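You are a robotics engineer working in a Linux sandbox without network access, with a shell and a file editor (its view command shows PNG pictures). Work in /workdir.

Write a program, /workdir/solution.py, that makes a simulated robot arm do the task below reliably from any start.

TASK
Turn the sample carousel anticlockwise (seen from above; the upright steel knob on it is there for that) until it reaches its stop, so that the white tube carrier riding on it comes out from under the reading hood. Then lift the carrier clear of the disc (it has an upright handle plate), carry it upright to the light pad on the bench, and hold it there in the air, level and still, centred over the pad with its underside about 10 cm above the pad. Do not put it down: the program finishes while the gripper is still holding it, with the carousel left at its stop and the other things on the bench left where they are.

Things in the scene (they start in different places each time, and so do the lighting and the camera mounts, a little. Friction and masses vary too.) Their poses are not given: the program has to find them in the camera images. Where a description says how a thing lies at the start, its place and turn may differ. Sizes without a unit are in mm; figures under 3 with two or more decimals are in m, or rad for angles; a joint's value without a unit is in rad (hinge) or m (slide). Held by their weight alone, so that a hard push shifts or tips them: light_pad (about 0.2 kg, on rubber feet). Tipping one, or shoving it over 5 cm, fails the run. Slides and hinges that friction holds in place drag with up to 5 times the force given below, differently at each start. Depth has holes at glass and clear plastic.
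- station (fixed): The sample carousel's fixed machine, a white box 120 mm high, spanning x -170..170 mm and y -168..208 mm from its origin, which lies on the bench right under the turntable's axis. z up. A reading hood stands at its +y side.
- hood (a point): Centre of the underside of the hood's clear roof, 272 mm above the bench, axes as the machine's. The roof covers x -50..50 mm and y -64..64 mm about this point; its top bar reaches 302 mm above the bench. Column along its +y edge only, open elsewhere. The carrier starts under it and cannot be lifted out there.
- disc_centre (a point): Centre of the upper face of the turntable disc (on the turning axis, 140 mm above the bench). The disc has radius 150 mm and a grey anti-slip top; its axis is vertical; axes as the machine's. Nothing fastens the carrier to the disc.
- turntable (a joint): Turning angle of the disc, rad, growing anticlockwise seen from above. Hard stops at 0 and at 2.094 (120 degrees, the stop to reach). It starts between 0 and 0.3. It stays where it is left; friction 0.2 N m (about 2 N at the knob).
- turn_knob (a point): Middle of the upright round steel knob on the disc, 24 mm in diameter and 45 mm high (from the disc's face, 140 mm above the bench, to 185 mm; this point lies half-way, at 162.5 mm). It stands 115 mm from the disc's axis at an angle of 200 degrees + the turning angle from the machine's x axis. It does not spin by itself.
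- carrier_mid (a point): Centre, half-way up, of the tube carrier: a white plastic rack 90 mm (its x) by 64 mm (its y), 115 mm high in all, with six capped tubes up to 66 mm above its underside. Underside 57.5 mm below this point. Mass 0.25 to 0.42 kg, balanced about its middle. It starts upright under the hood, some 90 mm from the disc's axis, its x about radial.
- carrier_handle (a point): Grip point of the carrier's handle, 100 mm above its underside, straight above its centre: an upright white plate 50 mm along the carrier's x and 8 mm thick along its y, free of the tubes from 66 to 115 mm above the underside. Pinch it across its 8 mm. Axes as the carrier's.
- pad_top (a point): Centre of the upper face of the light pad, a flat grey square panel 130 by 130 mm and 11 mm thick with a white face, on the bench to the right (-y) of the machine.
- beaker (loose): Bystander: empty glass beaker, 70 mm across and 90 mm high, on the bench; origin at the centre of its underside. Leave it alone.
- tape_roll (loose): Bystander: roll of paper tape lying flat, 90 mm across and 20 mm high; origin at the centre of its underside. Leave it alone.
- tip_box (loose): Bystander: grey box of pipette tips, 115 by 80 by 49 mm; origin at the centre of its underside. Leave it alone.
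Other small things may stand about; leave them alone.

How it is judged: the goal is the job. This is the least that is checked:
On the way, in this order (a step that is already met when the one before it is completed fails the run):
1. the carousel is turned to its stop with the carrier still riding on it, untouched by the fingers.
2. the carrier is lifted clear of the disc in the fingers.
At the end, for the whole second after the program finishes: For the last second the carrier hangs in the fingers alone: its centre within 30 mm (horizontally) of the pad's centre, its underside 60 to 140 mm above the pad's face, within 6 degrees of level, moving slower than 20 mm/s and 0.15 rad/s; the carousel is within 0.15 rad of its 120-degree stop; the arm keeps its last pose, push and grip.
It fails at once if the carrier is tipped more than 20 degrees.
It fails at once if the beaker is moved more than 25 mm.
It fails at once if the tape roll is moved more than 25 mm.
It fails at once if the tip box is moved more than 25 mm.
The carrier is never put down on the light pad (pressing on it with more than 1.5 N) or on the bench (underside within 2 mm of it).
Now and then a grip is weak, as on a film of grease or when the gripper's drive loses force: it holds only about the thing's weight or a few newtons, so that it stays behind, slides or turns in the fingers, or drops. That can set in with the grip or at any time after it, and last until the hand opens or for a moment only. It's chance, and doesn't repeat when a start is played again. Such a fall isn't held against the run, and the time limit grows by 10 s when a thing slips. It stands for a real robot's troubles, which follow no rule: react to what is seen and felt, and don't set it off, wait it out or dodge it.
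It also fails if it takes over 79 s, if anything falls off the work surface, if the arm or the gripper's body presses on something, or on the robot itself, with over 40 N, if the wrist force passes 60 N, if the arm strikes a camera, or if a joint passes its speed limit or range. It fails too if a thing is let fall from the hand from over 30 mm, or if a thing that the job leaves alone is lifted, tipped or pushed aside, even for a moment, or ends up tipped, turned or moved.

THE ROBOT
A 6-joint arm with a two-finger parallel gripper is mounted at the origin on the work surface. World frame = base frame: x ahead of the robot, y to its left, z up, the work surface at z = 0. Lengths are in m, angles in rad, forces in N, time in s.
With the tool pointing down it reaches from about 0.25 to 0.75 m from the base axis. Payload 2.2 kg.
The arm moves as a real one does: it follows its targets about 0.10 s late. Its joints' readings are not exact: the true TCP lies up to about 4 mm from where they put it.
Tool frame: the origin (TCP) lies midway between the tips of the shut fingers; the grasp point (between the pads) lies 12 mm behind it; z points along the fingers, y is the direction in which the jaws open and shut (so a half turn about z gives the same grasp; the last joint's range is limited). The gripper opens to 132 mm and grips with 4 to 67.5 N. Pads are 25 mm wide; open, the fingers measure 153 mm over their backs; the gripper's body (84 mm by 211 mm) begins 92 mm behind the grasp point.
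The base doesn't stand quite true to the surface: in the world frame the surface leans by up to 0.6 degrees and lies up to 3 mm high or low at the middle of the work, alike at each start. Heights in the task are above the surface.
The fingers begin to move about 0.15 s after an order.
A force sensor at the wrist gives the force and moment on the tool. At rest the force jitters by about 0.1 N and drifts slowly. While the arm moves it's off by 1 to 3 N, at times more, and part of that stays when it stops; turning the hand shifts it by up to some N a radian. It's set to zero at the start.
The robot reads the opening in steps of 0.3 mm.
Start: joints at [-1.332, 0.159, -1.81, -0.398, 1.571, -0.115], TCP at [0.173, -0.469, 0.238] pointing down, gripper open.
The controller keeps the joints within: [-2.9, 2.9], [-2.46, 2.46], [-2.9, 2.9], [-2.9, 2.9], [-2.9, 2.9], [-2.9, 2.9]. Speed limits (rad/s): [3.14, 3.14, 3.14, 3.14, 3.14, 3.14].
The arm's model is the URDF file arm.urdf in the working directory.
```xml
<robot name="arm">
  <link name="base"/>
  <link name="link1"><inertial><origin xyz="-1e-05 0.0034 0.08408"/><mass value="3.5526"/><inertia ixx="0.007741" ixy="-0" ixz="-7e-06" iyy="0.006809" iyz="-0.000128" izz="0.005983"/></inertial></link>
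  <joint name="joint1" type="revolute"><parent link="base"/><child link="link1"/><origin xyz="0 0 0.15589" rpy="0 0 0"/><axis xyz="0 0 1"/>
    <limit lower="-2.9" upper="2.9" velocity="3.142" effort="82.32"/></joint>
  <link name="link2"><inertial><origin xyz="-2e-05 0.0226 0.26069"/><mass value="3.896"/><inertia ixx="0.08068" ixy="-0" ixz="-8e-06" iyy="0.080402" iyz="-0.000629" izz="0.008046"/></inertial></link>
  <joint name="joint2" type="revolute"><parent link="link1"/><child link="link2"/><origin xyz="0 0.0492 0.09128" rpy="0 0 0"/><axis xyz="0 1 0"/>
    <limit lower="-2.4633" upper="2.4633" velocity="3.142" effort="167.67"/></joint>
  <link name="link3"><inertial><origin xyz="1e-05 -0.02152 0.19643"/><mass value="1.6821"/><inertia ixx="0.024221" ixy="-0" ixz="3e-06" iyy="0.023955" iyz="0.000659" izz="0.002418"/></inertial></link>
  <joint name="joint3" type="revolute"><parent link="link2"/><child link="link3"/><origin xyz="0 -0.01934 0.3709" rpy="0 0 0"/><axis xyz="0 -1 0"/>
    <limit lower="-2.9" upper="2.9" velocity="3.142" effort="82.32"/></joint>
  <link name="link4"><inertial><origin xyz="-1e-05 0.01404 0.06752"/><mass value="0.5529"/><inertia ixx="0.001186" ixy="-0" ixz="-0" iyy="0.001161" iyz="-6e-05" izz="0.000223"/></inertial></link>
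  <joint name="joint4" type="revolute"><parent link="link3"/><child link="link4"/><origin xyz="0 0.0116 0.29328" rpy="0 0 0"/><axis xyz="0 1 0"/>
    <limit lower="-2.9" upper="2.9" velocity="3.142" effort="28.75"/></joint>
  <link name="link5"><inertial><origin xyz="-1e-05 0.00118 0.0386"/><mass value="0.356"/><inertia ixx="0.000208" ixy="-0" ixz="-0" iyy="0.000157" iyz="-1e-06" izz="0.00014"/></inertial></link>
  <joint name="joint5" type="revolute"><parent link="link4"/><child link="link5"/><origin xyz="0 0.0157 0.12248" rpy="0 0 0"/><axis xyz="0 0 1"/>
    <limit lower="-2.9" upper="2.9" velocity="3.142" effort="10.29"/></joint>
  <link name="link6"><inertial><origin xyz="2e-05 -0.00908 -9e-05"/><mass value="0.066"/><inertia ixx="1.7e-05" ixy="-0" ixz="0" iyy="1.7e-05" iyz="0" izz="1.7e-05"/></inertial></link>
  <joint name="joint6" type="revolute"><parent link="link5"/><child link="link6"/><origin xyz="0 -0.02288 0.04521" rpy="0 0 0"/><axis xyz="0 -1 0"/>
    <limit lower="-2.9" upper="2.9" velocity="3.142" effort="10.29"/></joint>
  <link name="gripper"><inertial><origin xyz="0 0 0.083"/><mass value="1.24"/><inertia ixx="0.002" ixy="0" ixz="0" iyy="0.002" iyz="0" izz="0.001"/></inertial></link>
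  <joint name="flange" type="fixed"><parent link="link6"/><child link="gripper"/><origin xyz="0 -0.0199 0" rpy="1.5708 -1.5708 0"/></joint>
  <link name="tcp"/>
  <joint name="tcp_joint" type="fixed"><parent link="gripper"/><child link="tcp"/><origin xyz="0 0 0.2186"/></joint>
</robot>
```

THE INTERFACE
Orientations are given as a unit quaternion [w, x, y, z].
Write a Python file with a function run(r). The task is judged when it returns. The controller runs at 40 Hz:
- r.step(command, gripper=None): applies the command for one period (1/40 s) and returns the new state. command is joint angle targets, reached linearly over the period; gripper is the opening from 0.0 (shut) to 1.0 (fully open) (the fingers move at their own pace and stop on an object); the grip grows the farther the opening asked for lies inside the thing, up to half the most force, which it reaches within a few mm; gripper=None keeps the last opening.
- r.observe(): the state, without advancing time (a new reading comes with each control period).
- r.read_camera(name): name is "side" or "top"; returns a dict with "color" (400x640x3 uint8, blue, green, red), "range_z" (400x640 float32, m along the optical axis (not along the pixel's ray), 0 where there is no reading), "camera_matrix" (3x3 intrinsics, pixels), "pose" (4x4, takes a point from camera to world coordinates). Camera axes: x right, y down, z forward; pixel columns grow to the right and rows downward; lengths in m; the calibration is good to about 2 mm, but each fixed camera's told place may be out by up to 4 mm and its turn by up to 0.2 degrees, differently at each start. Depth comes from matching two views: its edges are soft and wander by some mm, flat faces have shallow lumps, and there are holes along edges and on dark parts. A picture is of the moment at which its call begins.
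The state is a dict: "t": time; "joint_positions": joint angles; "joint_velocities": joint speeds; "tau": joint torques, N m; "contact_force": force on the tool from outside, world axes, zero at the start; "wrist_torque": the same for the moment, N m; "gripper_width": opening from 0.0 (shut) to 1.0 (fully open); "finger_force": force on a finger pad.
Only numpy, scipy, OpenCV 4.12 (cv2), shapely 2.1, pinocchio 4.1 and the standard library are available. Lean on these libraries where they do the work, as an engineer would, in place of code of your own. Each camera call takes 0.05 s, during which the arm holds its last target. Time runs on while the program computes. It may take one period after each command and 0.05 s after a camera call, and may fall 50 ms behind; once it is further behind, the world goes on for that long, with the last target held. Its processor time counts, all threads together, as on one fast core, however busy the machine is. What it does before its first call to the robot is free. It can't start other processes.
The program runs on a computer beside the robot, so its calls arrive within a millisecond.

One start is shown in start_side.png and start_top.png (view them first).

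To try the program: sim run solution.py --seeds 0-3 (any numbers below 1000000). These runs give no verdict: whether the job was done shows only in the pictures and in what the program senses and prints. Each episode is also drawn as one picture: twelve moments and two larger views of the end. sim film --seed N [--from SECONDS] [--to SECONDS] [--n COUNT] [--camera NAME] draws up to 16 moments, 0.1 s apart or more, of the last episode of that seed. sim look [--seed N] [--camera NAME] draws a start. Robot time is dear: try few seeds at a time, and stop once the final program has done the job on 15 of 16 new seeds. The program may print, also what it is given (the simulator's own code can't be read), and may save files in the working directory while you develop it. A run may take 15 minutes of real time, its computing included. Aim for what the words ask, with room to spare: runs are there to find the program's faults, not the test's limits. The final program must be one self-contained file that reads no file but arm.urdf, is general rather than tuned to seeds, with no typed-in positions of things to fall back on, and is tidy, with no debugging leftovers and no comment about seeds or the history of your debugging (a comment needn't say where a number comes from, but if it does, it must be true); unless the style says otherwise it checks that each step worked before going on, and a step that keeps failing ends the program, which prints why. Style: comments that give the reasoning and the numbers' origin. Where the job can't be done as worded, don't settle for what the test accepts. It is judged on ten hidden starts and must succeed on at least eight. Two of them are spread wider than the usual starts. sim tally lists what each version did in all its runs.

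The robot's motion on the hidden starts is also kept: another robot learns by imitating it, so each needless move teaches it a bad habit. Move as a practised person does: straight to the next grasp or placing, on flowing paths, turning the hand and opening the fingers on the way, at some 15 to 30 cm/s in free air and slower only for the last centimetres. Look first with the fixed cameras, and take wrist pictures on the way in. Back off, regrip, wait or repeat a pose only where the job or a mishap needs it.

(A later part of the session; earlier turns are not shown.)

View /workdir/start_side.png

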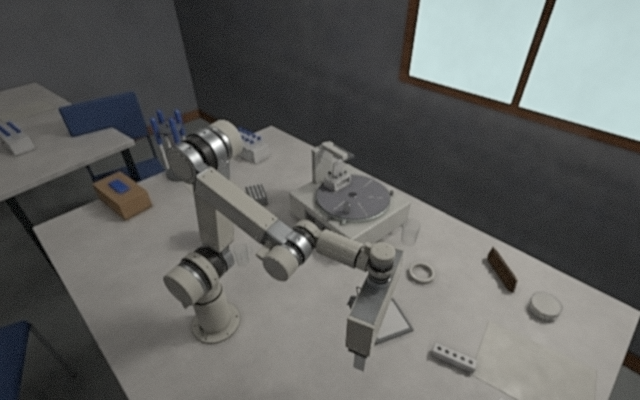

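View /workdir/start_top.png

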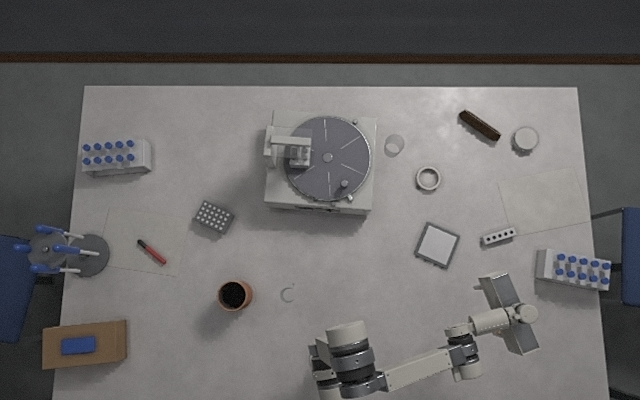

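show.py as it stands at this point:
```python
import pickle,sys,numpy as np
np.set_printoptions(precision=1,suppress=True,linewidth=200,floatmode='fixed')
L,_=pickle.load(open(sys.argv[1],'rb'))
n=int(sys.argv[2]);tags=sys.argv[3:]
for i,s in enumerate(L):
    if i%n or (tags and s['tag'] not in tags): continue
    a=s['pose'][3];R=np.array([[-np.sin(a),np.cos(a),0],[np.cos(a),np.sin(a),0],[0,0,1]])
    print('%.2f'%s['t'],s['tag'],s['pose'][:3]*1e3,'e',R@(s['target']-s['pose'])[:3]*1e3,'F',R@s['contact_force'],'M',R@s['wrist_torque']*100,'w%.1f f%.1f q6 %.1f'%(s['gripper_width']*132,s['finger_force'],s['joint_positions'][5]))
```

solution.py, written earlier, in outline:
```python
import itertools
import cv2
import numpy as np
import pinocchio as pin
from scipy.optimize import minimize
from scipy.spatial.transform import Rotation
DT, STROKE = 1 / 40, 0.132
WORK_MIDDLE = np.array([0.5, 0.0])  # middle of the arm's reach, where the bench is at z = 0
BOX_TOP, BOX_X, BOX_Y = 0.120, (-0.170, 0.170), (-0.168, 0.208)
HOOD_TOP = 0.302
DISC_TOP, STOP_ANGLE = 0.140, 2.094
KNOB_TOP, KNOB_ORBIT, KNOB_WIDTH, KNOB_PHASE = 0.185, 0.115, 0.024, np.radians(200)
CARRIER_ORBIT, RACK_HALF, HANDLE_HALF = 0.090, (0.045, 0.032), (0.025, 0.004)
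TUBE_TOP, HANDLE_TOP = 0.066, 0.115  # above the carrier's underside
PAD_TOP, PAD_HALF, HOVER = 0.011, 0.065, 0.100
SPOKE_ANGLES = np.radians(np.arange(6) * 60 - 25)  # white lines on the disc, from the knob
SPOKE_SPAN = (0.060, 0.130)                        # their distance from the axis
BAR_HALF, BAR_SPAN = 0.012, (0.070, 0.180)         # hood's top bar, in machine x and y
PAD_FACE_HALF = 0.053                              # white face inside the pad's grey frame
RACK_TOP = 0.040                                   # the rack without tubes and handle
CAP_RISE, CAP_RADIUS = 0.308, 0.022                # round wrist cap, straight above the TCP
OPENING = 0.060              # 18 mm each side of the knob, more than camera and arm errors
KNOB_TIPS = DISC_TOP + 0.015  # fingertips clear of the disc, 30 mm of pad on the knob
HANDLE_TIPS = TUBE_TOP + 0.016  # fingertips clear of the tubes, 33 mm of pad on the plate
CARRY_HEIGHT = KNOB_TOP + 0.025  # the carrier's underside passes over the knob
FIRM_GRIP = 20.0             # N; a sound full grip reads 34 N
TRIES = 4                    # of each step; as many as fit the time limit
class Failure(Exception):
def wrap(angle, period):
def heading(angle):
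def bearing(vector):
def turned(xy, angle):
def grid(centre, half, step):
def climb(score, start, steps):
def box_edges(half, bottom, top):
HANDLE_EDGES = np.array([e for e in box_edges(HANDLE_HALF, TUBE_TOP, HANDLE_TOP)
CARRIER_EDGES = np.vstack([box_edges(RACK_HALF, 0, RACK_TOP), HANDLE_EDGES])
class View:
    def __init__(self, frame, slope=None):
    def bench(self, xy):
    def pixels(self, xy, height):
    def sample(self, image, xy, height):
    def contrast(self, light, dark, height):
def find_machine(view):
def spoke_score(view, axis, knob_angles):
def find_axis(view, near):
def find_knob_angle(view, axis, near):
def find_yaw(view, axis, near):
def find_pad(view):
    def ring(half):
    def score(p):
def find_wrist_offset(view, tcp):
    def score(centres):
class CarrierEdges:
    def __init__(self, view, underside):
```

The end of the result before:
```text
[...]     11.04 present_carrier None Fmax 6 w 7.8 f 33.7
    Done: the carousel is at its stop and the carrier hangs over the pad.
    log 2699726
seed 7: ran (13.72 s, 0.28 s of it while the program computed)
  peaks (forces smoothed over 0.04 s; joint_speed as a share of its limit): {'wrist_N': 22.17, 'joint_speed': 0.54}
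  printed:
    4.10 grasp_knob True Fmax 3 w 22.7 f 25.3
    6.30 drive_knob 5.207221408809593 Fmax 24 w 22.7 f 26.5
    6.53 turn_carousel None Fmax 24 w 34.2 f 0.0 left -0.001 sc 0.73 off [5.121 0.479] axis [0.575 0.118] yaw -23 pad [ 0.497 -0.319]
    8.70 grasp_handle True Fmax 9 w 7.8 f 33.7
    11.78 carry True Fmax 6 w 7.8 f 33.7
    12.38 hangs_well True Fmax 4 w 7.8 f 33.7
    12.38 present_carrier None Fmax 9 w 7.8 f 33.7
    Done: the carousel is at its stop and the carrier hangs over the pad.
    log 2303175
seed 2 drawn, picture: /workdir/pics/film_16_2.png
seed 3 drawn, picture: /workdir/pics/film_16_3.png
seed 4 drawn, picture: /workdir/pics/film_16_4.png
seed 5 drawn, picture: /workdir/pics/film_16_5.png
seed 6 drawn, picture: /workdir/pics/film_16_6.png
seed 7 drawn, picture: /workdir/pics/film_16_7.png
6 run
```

```bash
cd /workdir; python3 show.py data/d2419227.pkl 2 drive_knob turn_carousel | cut -c1-130 | tail -28; python3 show.py data/d2419227.pkl 1 grasp_handle | tail -18| cut -c1-140; cat > t6.py <<'E'
from solution import *
import solution as S,pickle,glob,sys
np.set_printoptions(precision=1,suppress=True,linewidth=200)
def draw(v,f,pose,tilt,k=6):
    E=S.CARRIER_EDGES@Rotation.from_euler('yz',[tilt,pose[3]]).as_matrix().T
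    E=E[(E[:,2:]@(v.pose[:3,3]-pose[:3])).max(1)>0];P=E[:,:2]+pose[:3]
    u,w=v.pixels(np.array(pose[:2]),pose[2]+.04).astype(int)
    im=np.clip(cv2.resize(f['color'][w-25:w+25,u-25:u+25],None,fx=k,fy=k,interpolation=cv2.INTER_CUBIC)*1.5-30,0,255).astype('u1');raw=im.copy()
    uv=(v.pixels(P[...,:2],P[...,2])-[u-25,w-25]+.5)*k-.5
    cv2.polylines(im,list(uv.astype('i4',order='C')),False,(0,0,255));return np.hstack([raw,im])
if __name__=='__main__':
  ims=[]
  for fn in sorted(glob.glob('data/d*.pkl')):
    L,P=pickle.load(open(fn,'rb'));sl=View(P[0][3]).slope;print(fn);row=[]
    for tag,t,n,f in P:
        if n!='side':continue
        v=View(f,sl);p0=np.r_[t[:2],t[2]-v.bench(t[:2])-HANDLE_TIPS,t[3]+np.pi/2];C=CarrierEdges(v,p0[2])
        p,s=C.fit(p0,.03,0)
        q,s2=climb(lambda u:C.score(p0+[u[0],u[1],0,0],tilt=u[2]),np.r_[(p-p0)[:2],0],[.002,.002,.04])
        loc=turned(v.xy-p0[:2],-p0[3]);m=(abs(loc)<[.06,.05]).all(-1)&(v.height>p0[2]-.05)&(v.height<p0[2]+.07)
        print('  ',tag,(p-p0)[:2]*1e3,'%.1f %.2f'%(np.degrees(p[3]-p0[3]),s),q[:2]*1e3,'tilt %.1f %.2f'%(np.degrees(q[2]),s2),(np.percentile(v.height[m],[3,50])-p0[2])*1e3,m.sum())
        row.append(draw(v,f,p0+[*q[:2],0,0],q[2]))
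    ims.append(np.hstack(row[:2]))
  cv2.imwrite('pics/z.png',np.vstack(ims))
E
python3 t6.py
```

View /workdir/pics/z.png

```text
4.77 drive_knob [565.4 -61.7 154.2] e [  3.2 -16.9   1.0] F [-6.2  8.8  5.9] M [-154.0 -136.5    9.3] w22.7 f26.2 q6 1.6
4.82 drive_knob [573.3 -62.9 154.3] e [  3.4 -16.7   1.0] F [-10.5   8.6   5.0] M [-158.8 -222.7   11.6] w22.7 f26.3 q6 1.5
4.87 drive_knob [581.3 -63.6 154.3] e [  3.4 -16.4   1.1] F [-16.6   9.5   7.6] M [-167.4 -354.2   12.0] w22.7 f26.3 q6 1.4
4.92 drive_knob [589.2 -63.7 154.3] e [  3.3 -16.2   1.2] F [-19.3   8.5   7.4] M [-165.2 -416.9   11.4] w22.7 f26.3 q6 1.4
4.97 drive_knob [597.0 -63.2 154.4] e [  3.2 -16.0   1.3] F [-20.1   9.1   8.1] M [-160.4 -431.9    9.6] w22.7 f26.4 q6 1.3
5.02 drive_knob [604.8 -62.2 154.4] e [  3.1 -15.9   1.4] F [-19.7   8.3   8.4] M [-161.0 -420.4   10.7] w22.7 f26.4 q6 1.2
5.07 drive_knob [612.5 -60.6 154.5] e [  3.0 -15.8   1.6] F [-19.9   8.2   9.5] M [-160.8 -419.2   10.4] w22.7 f26.4 q6 1.2
5.12 drive_knob [620.0 -58.4 154.5] e [  2.9 -15.8   1.7] F [-19.5   7.6  10.0] M [-159.4 -419.1   10.3] w22.7 f26.4 q6 1.1
5.17 drive_knob [627.3 -55.8 154.6] e [  2.8 -15.7   1.9] F [-18.5   7.5  10.6] M [-158.1 -420.8   10.2] w22.7 f26.5 q6 1.0
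5.22 drive_knob [634.4 -52.6 154.6] e [  2.8 -15.7   2.0] F [-18.6   8.1  10.5] M [-155.7 -424.5    9.7] w22.7 f26.5 q6 1.0
5.27 drive_knob [641.2 -49.0 154.7] e [  2.7 -15.4   2.2] F [-19.4   8.3  10.0] M [-153.9 -429.6   10.4] w22.7 f26.5 q6 0.9
5.32 drive_knob [647.8 -45.0 154.8] e [  2.6 -14.4   2.4] F [-18.1   4.9   8.3] M [-100.1 -394.7  -15.9] w22.7 f26.3 q6 0.9
5.37 drive_knob [653.8 -40.9 154.8] e [  2.5 -13.0   2.5] F [-18.9   5.2   7.9] M [-100.2 -400.6  -16.3] w22.7 f26.4 q6 0.8
5.42 drive_knob [659.0 -36.7 154.9] e [  2.5 -11.7   2.6] F [-18.3   5.0   8.5] M [ -98.0 -407.6  -12.0] w22.7 f26.5 q6 0.7
5.47 drive_knob [663.3 -32.9 154.9] e [  2.4 -10.4   2.7] F [-18.6   4.4   7.4] M [ -88.0 -396.1  -15.0] w22.7 f26.5 q6 0.7
5.52 drive_knob [666.9 -29.2 155.0] e [ 2.3 -9.2  2.8] F [-18.0   4.7   7.8] M [ -77.3 -383.7  -17.1] w22.7 f26.5 q6 0.7
5.57 drive_knob [669.8 -26.0 155.0] e [ 2.2 -7.9  2.9] F [-16.3   4.1   6.9] M [ -70.6 -365.5  -18.4] w22.7 f26.5 q6 0.6
5.62 drive_knob [672.1 -23.3 155.1] e [ 2.1 -6.7  2.9] F [-15.7   3.7   6.1] M [ -61.0 -343.8  -20.4] w22.7 f26.5 q6 0.6
5.67 drive_knob [673.8 -21.1 155.1] e [ 2.1 -5.4  3.0] F [-14.8   3.8   5.5] M [ -51.9 -321.9  -22.2] w22.7 f26.5 q6 0.6
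5.72 drive_knob [675.1 -19.5 155.1] e [ 2.1 -4.0  3.0] F [-14.4   2.7   5.4] M [ -42.2 -304.0  -24.1] w22.7 f26.5 q6 0.6
5.77 drive_knob [675.8 -18.5 155.2] e [ 2.0 -3.4  3.0] F [-15.2   3.5   6.7] M [ -79.6 -321.4  -31.8] w22.7 f27.2 q6 0.5
5.82 drive_knob [675.8 -18.5 155.1] e [ 1.8 -4.0  3.2] F [-16.1   7.7   7.8] M [-129.7 -340.7  -51.4] w22.7 f26.9 q6 0.5
5.87 drive_knob [676.0 -18.7 155.1] e [ 1.3 -4.6  3.3] F [-12.9   7.5   5.1] M [-125.8 -278.3    4.7] w22.7 f27.0 q6 0.5
5.92 drive_knob [676.1 -18.8 155.1] e [ 1.0 -5.2  3.3] F [-13.3   8.4   5.7] M [-146.8 -278.7   -7.9] w22.7 f27.1 q6 0.5
5.97 turn_carousel [676.1 -18.9 155.1] e [ 1.0 -5.6  3.4] F [-14.0   9.9   6.2] M [-175.5 -291.6  -18.8] w22.7 f27.3 q6 0.5
6.07 turn_carousel [676.1 -18.9 155.1] e [ 1.0 -5.6  3.4] F [-14.5  10.6   6.6] M [-195.8 -306.7  -25.1] w22.7 f27.3 q6 0.5
6.12 turn_carousel [676.5 -18.9 155.3] e [ 0.7 -5.4  3.2] F [ 0.2  0.9 -0.5] M [-9.7  3.5  1.1] w24.7 f0.0 q6 0.5
6.17 turn_carousel [677.1 -19.0 155.7] e [ 0.1 -5.1  2.8] F [ 0.5 -0.1  0.1] M [3.1 4.4 0.8] w34.2 f0.0 q6 0.5
7.87 grasp_handle [518.4  -0.7 225.4] e [ 1.3  1.3 -3.4] F [ 0.4  0.1 -0.7] M [ 0.6  0.2 -0.3] w60.0 f0.0 q6 1.0
7.89 grasp_handle [518.1  -1.0 224.0] e [ 1.2  0.9 -2.0] F [ 0.2 -0.3 -0.8] M [ 0.0 -1.2  0.3] w60.0 f0.0 q6 1.0
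7.92 grasp_handle [517.8  -1.2 223.0] e [ 1.1  0.6 -1.0] F [ 0.4 -0.3 -0.9] M [-0.2 -1.0 -0.1] w60.0 f0.0 q6 1.0
7.94 grasp_handle [517.7  -1.4 222.4] e [ 1.0  0.4 -0.4] F [ 0.1 -0.2 -0.8] M [-0.2 -0.3 -0.3] w60.0 f0.0 q6 1.0
7.97 grasp_handle [517.7  -1.5 222.1] e [ 0.8  0.4 -0.1] F [-0.0 -0.2 -0.5] M [ 0.7 -1.6 -0.2] w60.0 f0.0 q6 1.0
7.99 grasp_handle [517.8  -1.7 222.1] e [ 0.6  0.4 -0.1] F [ 0.1 -0.1 -0.4] M [ 0.6 -0.6 -0.3] w60.0 f0.0 q6 1.0
8.02 grasp_handle [518.0  -1.9 222.2] e [ 0.4  0.4 -0.2] F [-0.1 -0.3  0.1] M [ 2.0 -0.3 -0.1] w58.0 f0.0 q6 1.0
8.04 grasp_handle [518.1  -2.0 222.3] e [ 0.3  0.5 -0.3] F [-0.0 -0.3  0.1] M [ 2.0 -0.8 -0.2] w53.8 f0.0 q6 1.0
8.07 grasp_handle [518.1  -2.1 222.3] e [ 0.2  0.5 -0.3] F [ 0.2 -0.2  0.0] M [ 1.8 -0.7  0.5] w48.5 f0.0 q6 1.0
8.09 grasp_handle [518.1  -2.2 222.3] e [ 0.1  0.4 -0.3] F [ 0.2 -0.2  0.2] M [ 2.2 -0.5  0.3] w42.6 f0.0 q6 1.0
8.12 grasp_handle [518.1  -2.2 222.3] e [ 0.0  0.4 -0.3] F [ 0.2 -0.0 -0.1] M [ 1.6 -0.7  0.3] w36.2 f0.0 q6 1.0
8.14 grasp_handle [518.1  -2.3 222.3] e [-0.0  0.4 -0.3] F [ 0.1 -0.1 -0.1] M [ 1.2 -1.6  0.3] w29.4 f0.0 q6 1.0
8.17 grasp_handle [518.1  -2.4 222.3] e [-0.1  0.4 -0.3] F [-0.0 -0.0  0.1] M [ 1.6 -1.7  0.8] w22.7 f0.0 q6 1.0
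8.19 grasp_handle [518.1  -2.5 222.3] e [-0.2  0.3 -0.3] F [0.7 3.3 0.8] M [-61.9   6.4   1.5] w15.7 f0.9 q6 1.0
8.22 grasp_handle [518.1  -2.6 222.4] e [-0.3  0.2 -0.3] F [0.3 0.7 1.5] M [-20.6  -0.3   1.0] w9.5 f0.6 q6 1.0
8.24 grasp_handle [518.1  -2.5 222.2] e [-0.2  0.3 -0.1] F [-0.9 -5.9 -6.2] M [169.9 -14.2  -4.2] w7.8 f33.9 q6 1.0
8.27 grasp_handle [517.8  -2.7 222.0] e [-0.3 -0.1  0.0] F [-0.4  3.7 -4.1] M [-54.1   2.3   1.6] w7.8 f33.7 q6 1.0
8.29 grasp_handle [517.8  -2.7 221.9] e [-0.2 -0.1  0.1] F [ 0.4  0.1 -1.5] M [10.8 22.5 -2.2] w7.8 f33.7 q6 1.0
data/d2303175.pkl
   grasp_handle [-3.7  5.9] -0.2 0.33 [-2.8  3.5] tilt 2.1 0.34 [-2.2 14.2] 550
   hangs_well [1.1 6.7] 0.6 0.41 [1.2 6.7] tilt 0.1 0.41 [-21.5  41.9] 523
   hangs_well [1.4 7. ] 1.5 0.40 [1.5 6.7] tilt 0.2 0.40 [-13.1  42.6] 540
data/d2336369.pkl
   grasp_handle [-3.1  3.3] 0.3 0.45 [-3.4  4.4] tilt 1.1 0.46 [-4.  16.4] 666
   hangs_well [-6.5  2. ] 0.7 0.25 [-6.4  2.7] tilt 0.5 0.25 [-7.8 39.8] 475
   hangs_well [-6.6  2.6] 0.8 0.24 [-7.1  5.9] tilt 2.9 0.25 [-11.1  40.8] 526
data/d2419227.pkl
   grasp_handle [-5.2  7.2] 5.3 0.35 [-5.5  7.8] tilt 1.1 0.32 [-13.2   8.7] 682
   hangs_well [-0.6  6.7] -2.3 0.35 [-1.1  7.8] tilt 1.4 0.35 [-26.1  42.5] 502
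   hangs_well [-0.7  7. ] -3.6 0.35 [-0.9  7.4] tilt 2.5 0.35 [-19.5  40.8] 473
data/d2426685.pkl
   grasp_handle [ 9.  15.6] 1.1 0.36 [ 9.2 14.9] tilt 0.9 0.36 [-5.4 11.5] 616
   hangs_well [8.1 9.7] -1.7 0.32 [7.2 8.5] tilt 3.0 0.32 [-7.2 43.6] 560
   hangs_well [ 7.6 10.1] -1.1 0.33 [7.2 8.5] tilt 2.5 0.34 [-16.4  42.9] 539
data/d2559293.pkl
   grasp_handle [-1.3  5.7] 3.0 0.44 [-0.9  4.2] tilt 1.7 0.44 [-4.5 15.5] 685
   hangs_well [-3.1  5.2] -1.6 0.33 [-3.1  5.5] tilt -0.3 0.33 [-17.2  41.8] 474
   hangs_well [1.7 6.9] -1.4 0.33 [1.2 6.4] tilt 0.3 0.32 [-7.7 41.5] 464
data/d2699726.pkl
   grasp_handle [-1.6 12.5] 5.5 0.35 [-1.7 12.7] tilt 0.4 0.32 [-15.1   5.5] 772
   hangs_well [15.8 21.4] 1.1 0.30 [15.7 21.1] tilt 0.0 0.30 [-5.7 42.9] 499
   hangs_well [14.5 20.3] 2.4 0.32 [15.4 18.8] tilt -1.3 0.32 [-21.7  41.1] 484
```

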